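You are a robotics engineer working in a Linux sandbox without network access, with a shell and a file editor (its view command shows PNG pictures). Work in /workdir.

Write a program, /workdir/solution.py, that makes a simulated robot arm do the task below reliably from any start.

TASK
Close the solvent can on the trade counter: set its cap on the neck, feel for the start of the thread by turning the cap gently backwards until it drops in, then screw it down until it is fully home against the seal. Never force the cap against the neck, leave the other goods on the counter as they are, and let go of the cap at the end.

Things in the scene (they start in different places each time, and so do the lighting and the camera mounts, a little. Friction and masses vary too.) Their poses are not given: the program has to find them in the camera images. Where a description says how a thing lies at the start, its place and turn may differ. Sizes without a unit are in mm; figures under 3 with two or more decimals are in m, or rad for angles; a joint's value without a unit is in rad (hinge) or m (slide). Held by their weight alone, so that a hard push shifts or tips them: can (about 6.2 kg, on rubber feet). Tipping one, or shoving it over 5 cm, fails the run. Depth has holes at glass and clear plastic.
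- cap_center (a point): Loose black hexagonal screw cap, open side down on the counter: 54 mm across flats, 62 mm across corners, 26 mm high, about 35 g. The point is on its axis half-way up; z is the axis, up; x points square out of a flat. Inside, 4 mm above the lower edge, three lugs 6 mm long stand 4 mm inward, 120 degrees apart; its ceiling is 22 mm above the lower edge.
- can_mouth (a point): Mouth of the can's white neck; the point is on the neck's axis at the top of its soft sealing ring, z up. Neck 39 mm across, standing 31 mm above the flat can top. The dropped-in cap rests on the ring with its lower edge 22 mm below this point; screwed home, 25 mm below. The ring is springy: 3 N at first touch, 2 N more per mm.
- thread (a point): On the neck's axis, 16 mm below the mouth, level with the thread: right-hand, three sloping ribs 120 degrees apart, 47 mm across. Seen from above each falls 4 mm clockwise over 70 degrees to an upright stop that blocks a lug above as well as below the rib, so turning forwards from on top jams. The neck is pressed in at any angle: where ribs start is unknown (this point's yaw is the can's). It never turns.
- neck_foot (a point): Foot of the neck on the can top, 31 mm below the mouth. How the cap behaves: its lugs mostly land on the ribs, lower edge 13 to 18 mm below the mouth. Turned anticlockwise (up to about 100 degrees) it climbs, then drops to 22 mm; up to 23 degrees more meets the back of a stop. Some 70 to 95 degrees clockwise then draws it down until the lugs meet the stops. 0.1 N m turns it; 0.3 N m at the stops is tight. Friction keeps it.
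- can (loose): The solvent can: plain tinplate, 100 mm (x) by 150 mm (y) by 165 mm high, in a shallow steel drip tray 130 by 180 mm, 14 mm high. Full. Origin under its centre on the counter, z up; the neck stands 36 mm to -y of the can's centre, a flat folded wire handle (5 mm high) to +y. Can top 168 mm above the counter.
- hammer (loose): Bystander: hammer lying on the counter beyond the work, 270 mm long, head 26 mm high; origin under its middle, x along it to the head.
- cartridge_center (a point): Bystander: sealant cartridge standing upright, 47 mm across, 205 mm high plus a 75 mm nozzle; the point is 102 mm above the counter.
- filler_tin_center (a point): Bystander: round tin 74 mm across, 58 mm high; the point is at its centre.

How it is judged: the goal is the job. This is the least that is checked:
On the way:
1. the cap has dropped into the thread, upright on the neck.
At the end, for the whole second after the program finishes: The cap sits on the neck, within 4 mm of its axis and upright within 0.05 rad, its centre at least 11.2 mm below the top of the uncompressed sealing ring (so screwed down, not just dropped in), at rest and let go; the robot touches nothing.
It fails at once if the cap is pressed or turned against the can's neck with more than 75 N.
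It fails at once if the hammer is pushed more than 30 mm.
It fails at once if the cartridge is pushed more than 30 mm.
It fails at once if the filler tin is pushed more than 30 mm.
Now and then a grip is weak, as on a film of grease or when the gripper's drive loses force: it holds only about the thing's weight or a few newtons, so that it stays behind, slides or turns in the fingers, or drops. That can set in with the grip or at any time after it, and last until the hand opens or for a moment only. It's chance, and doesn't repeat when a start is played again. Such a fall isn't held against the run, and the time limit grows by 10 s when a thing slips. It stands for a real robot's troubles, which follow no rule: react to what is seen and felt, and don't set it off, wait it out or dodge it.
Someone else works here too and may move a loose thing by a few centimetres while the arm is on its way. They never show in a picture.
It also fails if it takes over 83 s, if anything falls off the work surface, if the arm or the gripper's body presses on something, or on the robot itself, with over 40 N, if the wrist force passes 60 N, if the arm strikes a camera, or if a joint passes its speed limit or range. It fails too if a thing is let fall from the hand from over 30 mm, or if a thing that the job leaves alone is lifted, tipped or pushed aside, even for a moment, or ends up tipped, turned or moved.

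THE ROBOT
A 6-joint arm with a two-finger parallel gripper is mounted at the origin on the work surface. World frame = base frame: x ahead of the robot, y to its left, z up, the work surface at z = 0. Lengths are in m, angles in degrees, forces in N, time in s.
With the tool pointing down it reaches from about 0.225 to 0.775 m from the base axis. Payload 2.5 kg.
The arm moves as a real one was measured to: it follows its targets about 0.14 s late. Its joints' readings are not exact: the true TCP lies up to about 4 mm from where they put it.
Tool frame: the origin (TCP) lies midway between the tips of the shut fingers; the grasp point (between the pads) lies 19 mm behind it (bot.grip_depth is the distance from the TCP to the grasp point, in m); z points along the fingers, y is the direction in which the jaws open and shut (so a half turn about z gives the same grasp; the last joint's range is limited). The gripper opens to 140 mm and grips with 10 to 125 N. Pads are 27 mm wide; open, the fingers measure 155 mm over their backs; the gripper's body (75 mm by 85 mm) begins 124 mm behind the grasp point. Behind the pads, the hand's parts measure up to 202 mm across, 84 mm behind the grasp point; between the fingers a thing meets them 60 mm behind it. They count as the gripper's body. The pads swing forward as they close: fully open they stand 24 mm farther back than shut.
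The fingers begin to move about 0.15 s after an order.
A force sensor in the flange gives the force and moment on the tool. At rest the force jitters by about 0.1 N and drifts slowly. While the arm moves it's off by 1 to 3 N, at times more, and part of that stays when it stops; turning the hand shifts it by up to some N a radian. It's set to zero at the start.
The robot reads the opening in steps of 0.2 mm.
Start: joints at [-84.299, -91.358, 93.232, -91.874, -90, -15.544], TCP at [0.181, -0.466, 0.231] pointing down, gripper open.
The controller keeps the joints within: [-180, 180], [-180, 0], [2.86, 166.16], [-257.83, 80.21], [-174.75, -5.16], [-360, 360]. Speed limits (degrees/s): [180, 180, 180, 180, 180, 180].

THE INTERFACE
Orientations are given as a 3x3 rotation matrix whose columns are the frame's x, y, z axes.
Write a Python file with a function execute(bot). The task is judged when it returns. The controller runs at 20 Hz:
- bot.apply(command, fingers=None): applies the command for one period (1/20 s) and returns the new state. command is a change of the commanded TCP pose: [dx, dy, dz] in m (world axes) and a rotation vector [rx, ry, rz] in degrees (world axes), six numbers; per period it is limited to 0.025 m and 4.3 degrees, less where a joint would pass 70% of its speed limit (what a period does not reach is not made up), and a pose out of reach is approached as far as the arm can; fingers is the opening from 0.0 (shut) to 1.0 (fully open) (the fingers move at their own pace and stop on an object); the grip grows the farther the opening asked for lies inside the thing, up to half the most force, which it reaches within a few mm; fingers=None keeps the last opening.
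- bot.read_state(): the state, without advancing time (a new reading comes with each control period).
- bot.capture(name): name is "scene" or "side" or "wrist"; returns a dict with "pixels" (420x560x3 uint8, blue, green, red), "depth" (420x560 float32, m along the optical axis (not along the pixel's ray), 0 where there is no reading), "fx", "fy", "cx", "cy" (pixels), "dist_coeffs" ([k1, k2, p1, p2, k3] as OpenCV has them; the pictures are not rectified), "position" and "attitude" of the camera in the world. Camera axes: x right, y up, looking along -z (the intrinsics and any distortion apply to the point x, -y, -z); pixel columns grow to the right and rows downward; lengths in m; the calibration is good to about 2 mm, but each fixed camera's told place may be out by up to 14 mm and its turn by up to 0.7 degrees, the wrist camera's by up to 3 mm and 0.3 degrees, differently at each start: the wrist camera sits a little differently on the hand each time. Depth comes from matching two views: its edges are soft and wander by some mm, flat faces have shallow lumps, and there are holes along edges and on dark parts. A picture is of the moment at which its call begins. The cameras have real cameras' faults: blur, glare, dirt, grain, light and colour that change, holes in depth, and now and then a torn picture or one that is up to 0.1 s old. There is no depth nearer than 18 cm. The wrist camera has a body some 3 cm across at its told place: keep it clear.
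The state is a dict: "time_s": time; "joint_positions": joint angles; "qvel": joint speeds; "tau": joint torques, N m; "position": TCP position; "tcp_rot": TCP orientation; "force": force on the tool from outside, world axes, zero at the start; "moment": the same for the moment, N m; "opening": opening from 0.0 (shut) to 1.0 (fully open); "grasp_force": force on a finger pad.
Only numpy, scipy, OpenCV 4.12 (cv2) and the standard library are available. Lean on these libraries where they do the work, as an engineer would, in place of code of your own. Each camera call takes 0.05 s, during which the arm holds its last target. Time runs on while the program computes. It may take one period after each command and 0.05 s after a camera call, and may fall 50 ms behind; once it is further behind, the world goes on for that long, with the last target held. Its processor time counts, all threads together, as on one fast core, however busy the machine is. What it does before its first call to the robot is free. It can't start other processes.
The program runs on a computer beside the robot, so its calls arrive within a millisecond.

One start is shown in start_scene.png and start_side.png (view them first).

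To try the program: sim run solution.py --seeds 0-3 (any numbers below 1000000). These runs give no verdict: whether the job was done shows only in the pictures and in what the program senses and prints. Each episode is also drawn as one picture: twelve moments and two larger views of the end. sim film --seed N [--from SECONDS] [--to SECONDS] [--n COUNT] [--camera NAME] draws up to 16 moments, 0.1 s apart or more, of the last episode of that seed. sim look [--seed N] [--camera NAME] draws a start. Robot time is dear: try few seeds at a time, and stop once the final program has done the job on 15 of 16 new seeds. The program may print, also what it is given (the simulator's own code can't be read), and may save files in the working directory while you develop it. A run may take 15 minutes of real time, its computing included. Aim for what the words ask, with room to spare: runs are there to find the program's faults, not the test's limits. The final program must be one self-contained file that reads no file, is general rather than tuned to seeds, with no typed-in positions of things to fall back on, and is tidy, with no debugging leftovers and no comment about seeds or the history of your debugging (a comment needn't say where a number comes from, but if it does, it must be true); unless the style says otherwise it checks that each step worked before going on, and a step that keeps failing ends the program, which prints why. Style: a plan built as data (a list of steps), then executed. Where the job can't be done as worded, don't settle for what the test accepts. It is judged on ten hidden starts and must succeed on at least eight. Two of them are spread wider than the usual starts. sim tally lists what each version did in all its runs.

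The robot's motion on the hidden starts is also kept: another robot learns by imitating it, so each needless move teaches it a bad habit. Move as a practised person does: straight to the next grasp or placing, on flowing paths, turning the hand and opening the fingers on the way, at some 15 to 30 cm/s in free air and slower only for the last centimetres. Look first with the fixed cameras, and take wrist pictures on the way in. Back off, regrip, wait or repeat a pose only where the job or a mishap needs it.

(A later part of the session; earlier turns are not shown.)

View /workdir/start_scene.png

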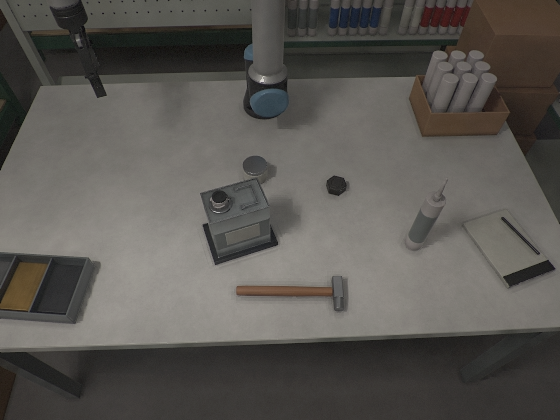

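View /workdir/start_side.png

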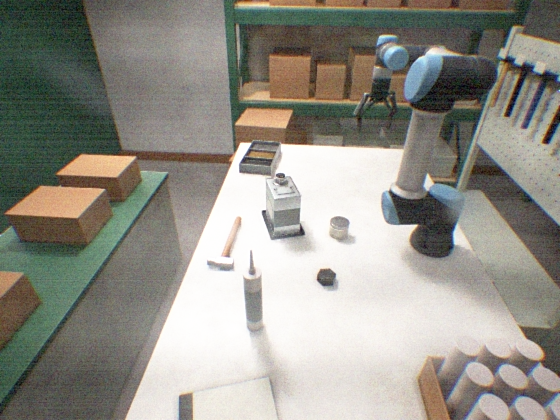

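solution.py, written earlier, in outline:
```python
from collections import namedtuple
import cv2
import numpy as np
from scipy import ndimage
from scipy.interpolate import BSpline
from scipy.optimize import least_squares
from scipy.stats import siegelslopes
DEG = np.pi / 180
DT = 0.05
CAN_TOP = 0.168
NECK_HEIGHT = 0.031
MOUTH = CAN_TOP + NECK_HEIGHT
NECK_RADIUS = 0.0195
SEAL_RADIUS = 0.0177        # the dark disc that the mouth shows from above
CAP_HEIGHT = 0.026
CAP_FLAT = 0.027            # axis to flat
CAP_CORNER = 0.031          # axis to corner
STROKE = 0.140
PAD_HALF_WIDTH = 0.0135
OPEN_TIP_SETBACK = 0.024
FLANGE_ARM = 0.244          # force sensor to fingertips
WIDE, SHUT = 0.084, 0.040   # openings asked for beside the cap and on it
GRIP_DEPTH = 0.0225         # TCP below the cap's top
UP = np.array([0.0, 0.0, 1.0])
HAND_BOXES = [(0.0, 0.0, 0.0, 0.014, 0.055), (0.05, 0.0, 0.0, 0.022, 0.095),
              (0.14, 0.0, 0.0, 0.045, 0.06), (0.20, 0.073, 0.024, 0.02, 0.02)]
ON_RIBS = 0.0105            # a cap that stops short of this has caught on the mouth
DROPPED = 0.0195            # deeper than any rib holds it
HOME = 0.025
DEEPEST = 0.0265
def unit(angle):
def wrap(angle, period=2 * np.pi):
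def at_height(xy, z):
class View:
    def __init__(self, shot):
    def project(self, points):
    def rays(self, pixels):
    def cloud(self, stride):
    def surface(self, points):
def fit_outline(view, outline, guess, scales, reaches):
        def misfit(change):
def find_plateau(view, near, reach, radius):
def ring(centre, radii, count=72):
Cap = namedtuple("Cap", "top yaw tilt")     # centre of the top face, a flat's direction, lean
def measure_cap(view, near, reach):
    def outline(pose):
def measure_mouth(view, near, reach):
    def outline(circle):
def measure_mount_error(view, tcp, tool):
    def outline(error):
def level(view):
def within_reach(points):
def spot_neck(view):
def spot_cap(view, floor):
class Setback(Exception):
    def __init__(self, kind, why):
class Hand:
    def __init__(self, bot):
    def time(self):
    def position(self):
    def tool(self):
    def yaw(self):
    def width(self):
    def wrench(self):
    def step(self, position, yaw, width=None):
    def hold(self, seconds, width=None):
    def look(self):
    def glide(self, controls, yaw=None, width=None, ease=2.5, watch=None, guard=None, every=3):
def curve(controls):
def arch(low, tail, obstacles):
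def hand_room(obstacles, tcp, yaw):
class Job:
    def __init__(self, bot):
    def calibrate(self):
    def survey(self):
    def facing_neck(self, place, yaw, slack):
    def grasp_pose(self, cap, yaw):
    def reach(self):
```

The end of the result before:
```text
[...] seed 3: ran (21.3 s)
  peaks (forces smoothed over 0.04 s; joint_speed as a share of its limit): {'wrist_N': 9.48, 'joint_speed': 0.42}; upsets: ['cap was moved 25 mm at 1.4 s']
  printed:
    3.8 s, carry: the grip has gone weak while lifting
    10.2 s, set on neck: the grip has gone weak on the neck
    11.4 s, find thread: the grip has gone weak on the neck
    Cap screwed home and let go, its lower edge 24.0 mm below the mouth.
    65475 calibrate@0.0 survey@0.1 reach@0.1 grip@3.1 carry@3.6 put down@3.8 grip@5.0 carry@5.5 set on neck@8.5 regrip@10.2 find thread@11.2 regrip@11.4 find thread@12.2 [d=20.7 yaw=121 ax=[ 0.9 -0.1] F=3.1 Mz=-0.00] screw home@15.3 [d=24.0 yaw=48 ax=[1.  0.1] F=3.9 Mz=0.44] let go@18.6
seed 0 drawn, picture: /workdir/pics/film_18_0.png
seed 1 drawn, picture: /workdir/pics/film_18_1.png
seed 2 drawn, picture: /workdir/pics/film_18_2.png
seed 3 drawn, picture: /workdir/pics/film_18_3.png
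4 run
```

```bash
cd /workdir; rm d/r63649.pkl; cat > an.py <<'E'
import pickle,sys,numpy as np
from solution import *
np.set_printoptions(precision=2,suppress=True,linewidth=170)
for tag in sys.argv[1:]:
    L=pickle.load(open(f'd/r{tag}.pkl','rb')); print(tag)
    for m,h in L['trace']:
        m=np.array(m); print(m*1e3); print(settle_mouth(m)*1e3); print((np.array(h)*[1e3,1e3,1e3,57.3]).T)
    err=measure_mount_error(View(L['shots'][0][1]),L['shots'][0][2]['position'],L['shots'][0][2]['tcp_rot']); print(err[0]*1e3,err[1])
    for n,c,s in L['shots'][-3:]:
        v=View(c); v.position-=s['tcp_rot']@err[0]; cap=measure_cap(v,s['position']+[0,0,.0225],.012)
        if cap is None: continue
        lid=v.surface(ring(cap.top-[0,0,.032],np.linspace(.036,.042,4)))[...,2]; lid=lid[abs(lid+.032-cap.top[2])<.008]
        print(s['time_s'],'top-lid',(cap.top[2]-np.median(lid))*1e3,len(lid),np.median(lid)*1e3,(cap.top-s['position'])@s['tcp_rot']*1e3,[round(np.nanmedian(v.surface(ring(cap.top,[r]))[...,2]-cap.top[2])*1e3,2) for r in (.003,.01,.015,.019,.022,.024)])
E
python3 an.py 46904 53158 65475
```

View /workdir/pics/film_18_0.png

```text
46904
[[551.41 161.6  198.78 173.8 ]
 [551.48 162.69 199.08 143.72]
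 [551.04 164.18 199.42 118.86]
 [551.2  165.04 199.47  95.26]
 [551.28 165.67 199.65  73.89]
 [551.81 165.61 199.76  54.26]
 [551.75 166.02 199.81  38.98]]
[551.82 166.8  200.05]
[[ -3.52  -3.33  -3.16  -3.28  -3.37  -3.21  -3.03  -3.06  -3.17  -3.32  -3.23  -3.33  -3.41  -3.5   -3.46]
 [  0.05  -0.02   0.01   0.06   0.01   0.06   0.03   0.07   0.04   0.17   0.03   0.06  -0.01   0.04   0.02]
 [-21.03 -21.07 -21.1  -21.02 -21.07 -21.07 -21.06 -21.12 -21.02 -21.09 -21.06 -21.05 -21.15 -21.03 -21.12]
 [  0.45   0.54   0.26   0.54   0.41   0.5    0.36   0.72   0.33   0.36   0.48   0.4    0.51   0.67   0.56]]
[-1.92  1.69 -1.91] 0.7142857142857143
13.6 top-lid 35.906461720992375 121 168.81180895514464 [ -3.32   0.17 -21.12] [np.float64(-0.34), np.float64(0.04), np.float64(0.06), np.float64(0.12), np.float64(-0.49), np.float64(-0.1)]
16.75 top-lid 33.2040644920728 125 168.59819160299654 [ -3.86  -0.44 -21.04] [np.float64(-0.27), np.float64(-0.14), np.float64(0.14), np.float64(0.3), np.float64(-0.0), np.float64(-0.1)]
17.15 top-lid 33.21003133431011 176 168.88457236893805 [ -3.76   0.66 -21.77] [np.float64(-0.14), np.float64(-0.13), np.float64(0.02), np.float64(0.25), np.float64(0.04), np.float64(-0.21)]
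53158
[[ 654.58 -162.99  200.72  126.17]
 [ 653.48 -162.    200.56   73.79]
 [ 653.09 -162.18  200.5    54.99]
 [ 652.67 -162.24  200.71   39.98]]
[ 651.99 -162.39  200.34]
[[  1.27   1.38   0.45   0.29   0.29   0.29   0.27  -0.01   0.12  -0.09   0.17   0.18   0.08   0.08   0.1 ]
 [ -1.5   -1.68  -0.25  -0.41  -0.4   -0.41  -0.37   0.2    0.19   0.32  -0.28  -0.31  -0.14  -0.14  -0.11]
 [-21.93 -21.96 -21.87 -21.91 -21.92 -21.88 -21.91 -21.92 -21.9  -21.85 -21.88 -21.86 -21.93 -21.86 -21.9 ]
 [  0.05   0.29   0.16   0.22   0.08   0.4    0.36   0.29   0.23   0.25   0.21   0.3    0.07   0.29   0.33]]
[-1.44 -1.06 -1.21] 0.8571428571428571
12.125 top-lid 35.58602443283562 139 169.48525954055367 [  0.15  -0.03 -21.87] [np.float64(0.11), np.float64(-0.31), np.float64(0.09), np.float64(0.15), np.float64(-0.09), np.float64(-0.2)]
15.375 top-lid 33.22570609216155 136 169.1046333671779 [  0.06   0.09 -21.93] [np.float64(-0.13), np.float64(0.03), np.float64(0.05), np.float64(0.07), np.float64(-0.21), np.float64(-0.21)]
15.775 top-lid 33.19909438453988 184 169.28669173492895 [  0.2   -0.07 -22.57] [np.float64(-0.31), np.float64(-0.06), np.float64(0.03), np.float64(0.04), np.float64(0.02), np.float64(-0.33)]
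65475
[[531.29  82.79 198.92 119.31]
 [531.59  82.57 199.02 101.11]
 [531.5   82.02 199.03  79.74]
 [531.94  82.02 199.14  60.27]
 [532.24  82.13 199.34  44.48]]
[532.83  81.59 199.45]
[[  0.08   0.05   0.03   0.04   0.01  -0.     0.04   0.05   0.02   0.01   0.2    0.2    0.23   0.2    0.23   0.15]
 [ -0.51  -0.48  -0.46  -0.42  -0.54  -0.55  -0.52  -0.46  -0.46  -0.45   0.18   0.11   0.11   0.08   0.05   0.03]
 [-21.99 -21.89 -21.94 -21.98 -21.96 -21.98 -21.94 -21.92 -21.89 -21.93 -22.21 -22.16 -22.24 -22.23 -22.22 -22.22]
 [  0.24   0.28   0.15   0.31   0.31   0.13   0.12   0.36   0.44   0.31   0.51   0.45   0.41   0.14   0.16   0.11]]
[-0.23  1.09 -2.35] 0.6785714285714286
15.3 top-lid 36.40361653328869 145 168.2172767863589 [  0.29  -0.5  -22.49] [np.float64(-0.06), np.float64(-0.1), np.float64(0.06), np.float64(0.04), np.float64(-0.26), np.float64(-0.21)]
18.55 top-lid 32.84356829954846 143 168.25784054556917 [  0.08  -0.01 -22.41] [np.float64(-0.09), np.float64(-0.02), np.float64(-0.16), np.float64(0.25), np.float64(-0.08), np.float64(-0.14)]
18.95 top-lid 33.13395980775374 177 168.34011161352245 [  0.71   0.23 -23.13] [np.float64(-0.16), np.float64(-0.16), np.float64(-0.08), np.float64(0.27), np.float64(-0.21), np.float64(-0.16)]
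```

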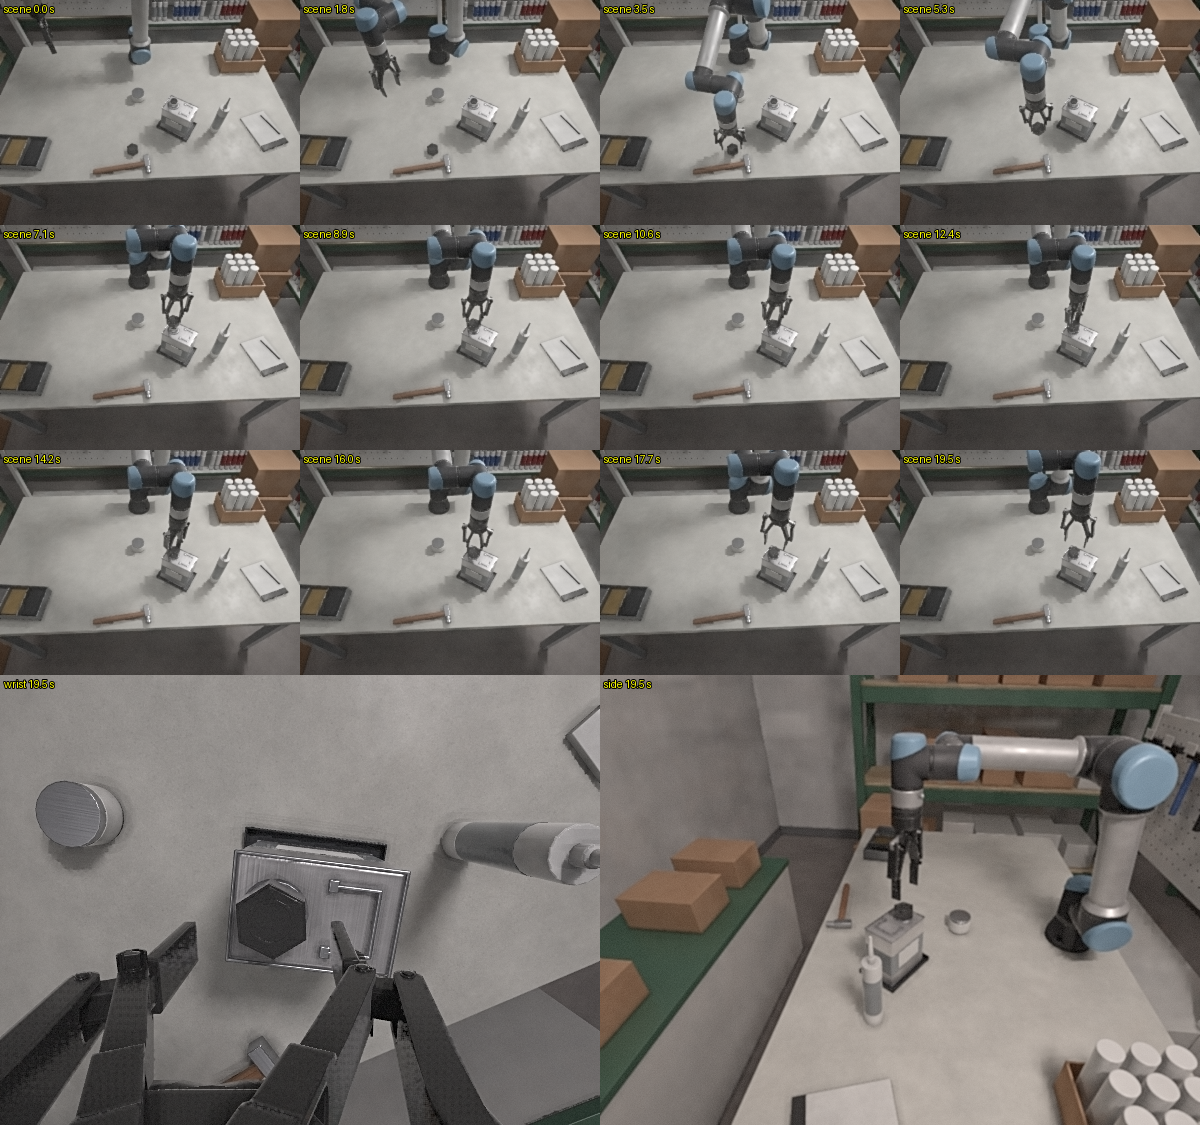

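```bash
cd /workdir; cat > an2.py <<'E'
import pickle,sys,numpy as np
from solution import *
np.set_printoptions(precision=2,suppress=True,linewidth=170)
for tag in sys.argv[1:]:
    L=pickle.load(open(f'd/r{tag}.pkl','rb')); print(tag)
    err=measure_mount_error(View(L['shots'][0][1]),L['shots'][0][2]['position'],L['shots'][0][2]['tcp_rot'])
    mouth=L['st'][-1]['mouth']; ims=[]
    for n,c,s in L['shots'][3:]:
        v=View(c); v.position-=s['tcp_rot']@err[0]; p=s['position']; R=s['tcp_rot']; yaw=np.degrees(np.arctan2(R[1,0],R[0,0]))
        if p[2]<.06:
            cap=measure_cap(v,np.r_[p[:2],.026],.03)
            if cap:
                t=v.surface(ring(cap.top-[0,0,.026],np.linspace(.04,.06,4)))[...,2]; t=t[abs(t)<.012]
                print('%.2f table: cap h %.2f'%(s['time_s'],(cap.top[2]-np.median(t))*1e3),cap.top*1e3,(cap.top-p)@R*1e3,'%.1f'%yaw)
        elif np.linalg.norm((p-mouth)[:2])<.12 and s['time_s']>4:
            m=measure_mouth(v,mouth,.02)
            if m is not None:
                print('%.2f mouth'%s['time_s'],m*1e3,'ring',[round(float(np.nanmedian(v.surface(ring(m,[r]))[...,2]-m[2]))*1e3,2) for r in (.012,.014,.0155,.017)],'%.1f'%yaw)
                u=v.project(m).astype(int); im=cv2.resize(c['pixels'][u[1]-50:u[1]+50,u[0]-50:u[0]+50],None,fx=4,fy=4,interpolation=cv2.INTER_CUBIC)
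                for q in (v.project(ring(m,[.0177],24))[0]-u+50.5)*4: cv2.circle(im,tuple(int(a) for a in q),1,(0,0,255))
                ims.append(im)
            elif p[2]<.19:
                cap=measure_cap(v,p+[0,0,.022],.012); print('%.2f on neck'%s['time_s'],cap.top*1e3,'%.1f'%yaw)
    cv2.imwrite(f'pics/m{tag}.png',np.hstack(ims))
E
python3 an2.py 46904 53158 65475
cat > an3.py <<'E'
import pickle,sys,numpy as np
np.set_printoptions(precision=2,suppress=True,linewidth=170)
L=pickle.load(open(f'd/r{sys.argv[1]}.pkl','rb'))
for s in [s for s in L['st'] if float(sys.argv[2])<=s['time_s']<=float(sys.argv[3])][::int(sys.argv[4])]:
    w=np.r_[s['force'],s['moment']]-s['zero']
    print('%.2f %-11s d %.2f yaw %.1f'%(s['time_s'],s['step'],s['depth']*1e3,np.degrees(s['tyaw'])),w[:3],w[3:],None if s['axis'] is None else (s['axis']-s['mouth'][:2])*1e3,'g %.0f %.1f'%(s['grasp_force'],s['opening']*140))
E
python3 an3.py 46904 7.6 17.2 4
```

View /workdir/pics/m46904.png

```text
46904
3.10 table: cap h 25.85 [709.14 -40.18  28.17] [-10.99   9.63  30.31] 169.5
3.35 table: cap h 25.94 [709.17 -40.19  28.16] [-5.62  3.96 10.93] -180.0
3.60 table: cap h 25.85 [709.13 -40.16  28.04] [-3.65  2.62 -7.69] -177.0
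3.85 table: cap h 25.88 [709.1  -40.2   27.98] [ -3.13   2.24 -17.16] -175.5
4.00 table: cap h 25.84 [709.1  -40.15  27.94] [ -3.06   2.21 -20.2 ] -174.9
5.95 mouth [551.19 165.07 199.5 ] ring [-0.16, 0.87, 0.39, -2.92] -176.0
6.10 mouth [551.27 165.66 199.67] ring [-0.01, 0.82, 0.93, -2.15] -176.1
6.25 mouth [551.77 165.62 199.93] ring [-0.45, 0.63, 0.28, -1.6] -176.2
6.40 mouth [551.73 165.97 199.84] ring [0.11, 0.98, 0.43, -1.44] -176.3
13.60 on neck [550.76 166.46 204.72] -133.1
16.75 on neck [551.4  166.34 201.8 ] 154.9
17.15 on neck [551.52 167.1  202.03] 154.7
53158
3.33 table: cap h 25.87 [533.13 152.59  27.7 ] [-2.33 -0.39 13.11] -75.0
3.58 table: cap h 26.01 [533.14 152.65  27.69] [-0.53 -0.52 -7.51] -77.4
3.83 table: cap h 26.04 [533.39 152.53  27.68] [ -0.08  -0.6  -17.55] -78.3
3.98 table: cap h 25.92 [533.31 152.59  27.68] [ -0.04  -0.39 -20.81] -78.5
6.28 mouth [ 653.45 -161.88  200.59] ring [-0.37, 0.71, 0.68, -1.32] -78.7
6.42 mouth [ 653.04 -162.2   200.59] ring [0.06, 0.89, 0.52, -1.87] -78.7
6.58 mouth [ 652.66 -162.21  200.71] ring [0.12, 0.81, 0.8, -1.52] -78.7
12.12 on neck [ 652.05 -162.47  205.07] -68.2
15.38 on neck [ 652.16 -162.89  202.33] -141.2
15.78 on neck [ 652.07 -162.84  202.49] -141.4
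65475
2.40 table: cap h 26.00 [502.89 -80.74  26.87] [ 5.75  0.05 29.39] 38.4
2.65 table: cap h 26.04 [503.04 -80.64  26.73] [1.35 1.24 0.25] 55.1
2.90 table: cap h 25.90 [503.27 -80.69  26.83] [  0.51   1.03 -13.94] 67.4
3.15 table: cap h 25.96 [503.21 -80.63  26.83] [  0.23   0.41 -20.64] 72.2
4.95 table: cap h 26.01 [503.07 -80.45  26.8 ] [  0.14  -0.19 -20.33] 73.0
6.60 mouth [531.29  82.8  198.86] ring [-0.2, 0.97, 0.75, -0.95] 73.1
6.75 mouth [531.58  82.6  199.02] ring [0.25, 0.75, 0.75, -1.43] 73.1
7.05 mouth [531.94  81.96 199.16] ring [-0.12, 0.9, 0.81, -1.02] 73.1
7.20 mouth [532.25  82.16 199.33] ring [-0.23, 0.92, 0.4, -2.57] 73.1
11.80 on neck [533.03  81.5  209.22] 69.7
15.30 on neck [533.15  81.56 204.62] 121.5
18.55 on neck [534.11  81.95 201.1 ] 48.5
18.95 on neck [534.55  82.13 201.47] 48.3
7.60 carry       d -11.54 yaw -177.1 [ 4.07 -7.61 -0.34] [-0.24 -0.15  0.06] None g 65 51.2
7.80 set on neck d -8.39 yaw -177.1 [ 0.13  0.43 -0.04] [-0. -0. -0.] [0. 0.] g 65 51.2
8.00 set on neck d -5.37 yaw -177.1 [-0.53 -0.06  0.27] [-0.02  0.01 -0.01] [0. 0.] g 65 51.2
8.20 set on neck d -2.36 yaw -177.1 [-0.35 -0.18  0.25] [-0.01  0.02 -0.  ] [0. 0.] g 65 51.2
8.40 set on neck d 0.62 yaw -177.1 [-0.23 -0.11 -0.11] [-0.    0.   -0.01] [0. 0.] g 65 51.2
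8.60 set on neck d 3.15 yaw -177.1 [ 0.17  0.01 -0.34] [-0.01 -0.   -0.  ] [0. 0.] g 65 51.2
8.80 set on neck d 5.00 yaw -177.1 [ 0.32  0.15 -0.36] [ 0.   -0.01  0.01] [0. 0.] g 65 51.2
9.00 set on neck d 6.81 yaw -177.1 [-0.19 -0.12 -0.16] [-0.01  0.    0.  ] [0. 0.] g 65 51.2
9.20 set on neck d 8.61 yaw -177.1 [-0.02 -0.17 -0.32] [-0.01 -0.01  0.  ] [0. 0.] g 65 51.2
9.40 set on neck d 10.37 yaw -177.1 [-0.51  0.86  3.21] [0.36 0.24 0.01] [-0.    0.01] g 65 51.2
9.60 find thread d 10.64 yaw -176.0 [0.37 0.51 1.01] [ 0.24 -0.09 -0.  ] [-0.03  0.1 ] g 65 51.2
9.80 find thread d 10.83 yaw -175.6 [0.17 0.58 3.73] [ 0.27 -0.09 -0.01] [-0.02  0.12] g 65 51.2
10.00 find thread d 11.17 yaw -172.0 [1.5  1.13 2.38] [ 0.36 -0.55 -0.03] [0.06 0.19] g 65 51.2
10.20 find thread d 11.31 yaw -169.0 [1.95 1.14 2.17] [ 0.23 -0.68 -0.04] [0.24 0.27] g 65 51.2
10.40 find thread d 11.55 yaw -167.0 [1.82 1.97 2.45] [ 0.33 -0.64 -0.04] [0.45 0.34] g 65 51.2
10.60 find thread d 11.84 yaw -165.6 [3.2  2.73 2.38] [ 0.61 -0.87 -0.03] [0.65 0.46] g 65 51.2
10.80 find thread d 12.24 yaw -164.6 [2.79 3.77 0.86] [ 0.97 -0.96 -0.02] [0.98 0.73] g 65 51.2
11.00 find thread d 13.28 yaw -164.5 [2.82 3.94 0.03] [ 0.93 -0.72 -0.01] [1.28 1.07] g 65 51.2
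11.20 find thread d 14.53 yaw -164.4 [0.66 2.58 5.23] [ 0.61 -0.14 -0.01] [1.45 1.34] g 66 51.2
11.40 find thread d 14.78 yaw -160.2 [2.   2.18 6.78] [ 0.48 -0.6  -0.09] [1.56 1.5 ] g 66 51.2
11.60 find thread d 14.44 yaw -154.6 [1.24 2.75 8.83] [ 0.42 -0.39 -0.13] [1.72 1.62] g 66 51.2
11.80 find thread d 14.05 yaw -149.0 [1.75 3.34 8.35] [ 0.35 -0.28 -0.14] [1.8  1.73] g 66 51.2
12.00 find thread d 13.77 yaw -143.4 [1.29 2.1  6.25] [-0.06 -0.24 -0.09] [1.84 1.76] g 66 51.2
12.20 find thread d 13.69 yaw -137.8 [0.94 2.91 3.36] [-0.11 -0.18 -0.03] [1.88 1.75] g 65 51.2
12.40 find thread d 14.01 yaw -134.2 [-0.3   4.59 -0.08] [ 0.26  0.01 -0.03] [1.89 1.76] g 65 51.2
12.60 find thread d 15.04 yaw -133.9 [1.32 5.16 0.72] [ 0.4  -0.07 -0.  ] [1.89 1.81] g 65 51.2
12.80 find thread d 16.33 yaw -133.9 [1.41 5.84 0.4 ] [ 0.51 -0.24  0.02] [1.92 1.91] g 65 51.2
13.00 find thread d 17.85 yaw -133.9 [ 0.85  4.15 -0.59] [ 0.21 -0.   -0.02] [1.97 2.01] g 65 51.2
13.20 find thread d 19.28 yaw -133.9 [0.77 4.22 0.05] [ 0.13 -0.03 -0.03] [1.97 2.01] g 65 51.2
13.40 find thread d 20.56 yaw -133.9 [ 0.02  3.99 -0.27] [ 0.12  0.   -0.04] [1.97 2.01] g 65 51.2
13.60 find thread d 21.25 yaw -133.9 [-1.18  3.76  3.  ] [ 0.03  0.35 -0.04] [1.95 2.02] g 65 51.2
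13.85 screw home  d 21.77 yaw -136.8 [0.25 4.15 3.98] [ 0.09 -0.01 -0.01] [1.91 2.02] g 65 51.2
14.05 screw home  d 21.77 yaw -143.0 [0.62 4.02 3.5 ] [ 0.07 -0.14  0.  ] [1.91 2.02] g 65 51.2
14.25 screw home  d 21.80 yaw -149.9 [1.03 2.8  3.78] [ 0.05 -0.08 -0.  ] [1.91 2.02] g 65 51.2
14.45 screw home  d 21.95 yaw -156.9 [0.47 2.02 3.76] [0.05 0.01 0.01] [1.91 2.02] g 66 51.2
14.65 screw home  d 22.24 yaw -163.9 [0.58 1.45 3.91] [0.1  0.   0.02] [1.91 2.02] g 66 51.2
14.85 screw home  d 22.59 yaw -170.9 [0.42 0.98 3.61] [ 0.19 -0.05  0.05] [1.91 2.02] g 66 51.2
15.05 screw home  d 23.03 yaw -177.9 [0.3  0.27 3.69] [ 0.28 -0.09  0.09] [1.92 2.06] g 65 51.2
15.25 screw home  d 23.52 yaw -184.8 [0.92 1.03 1.75] [ 0.44 -0.25  0.15] [1.94 2.11] g 65 51.2
15.45 screw home  d 24.05 yaw -190.8 [-0.53  0.2   3.38] [0.21 0.15 0.11] [1.96 2.18] g 65 51.2
15.65 screw home  d 24.26 yaw -195.2 [-0.59 -1.44  4.18] [0.13 0.23 0.1 ] [1.94 2.2 ] g 66 51.2
15.85 screw home  d 24.28 yaw -198.2 [-2.01 -0.98  4.79] [0.13 0.21 0.1 ] [1.92 2.21] g 66 51.2
16.05 screw home  d 24.27 yaw -200.5 [-1.98 -1.36  4.24] [0.15 0.19 0.11] [1.9  2.23] g 66 51.2
16.25 screw home  d 24.25 yaw -202.5 [-1.69 -1.68  4.32] [0.13 0.17 0.1 ] [1.89 2.24] g 66 51.2
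16.45 screw home  d 24.24 yaw -204.5 [-1.51 -1.34  3.5 ] [ 0.23 -0.03  0.2 ] [1.88 2.24] g 65 51.2
16.65 screw home  d 24.22 yaw -206.0 [-1.02 -0.39  3.47] [ 0.51 -0.28  0.47] [1.89 2.26] g 65 51.2
16.90 let go      d 24.23 yaw -206.0 [-0.62 -0.35  3.27] [ 0.48 -0.32  0.52] [1.89 2.26] g 65 51.2
17.10 let go      d 24.68 yaw -206.0 [-1.47 -1.64  0.21] [-0.06  0.06  0.03] [1.89 2.26] g 0 83.2
```

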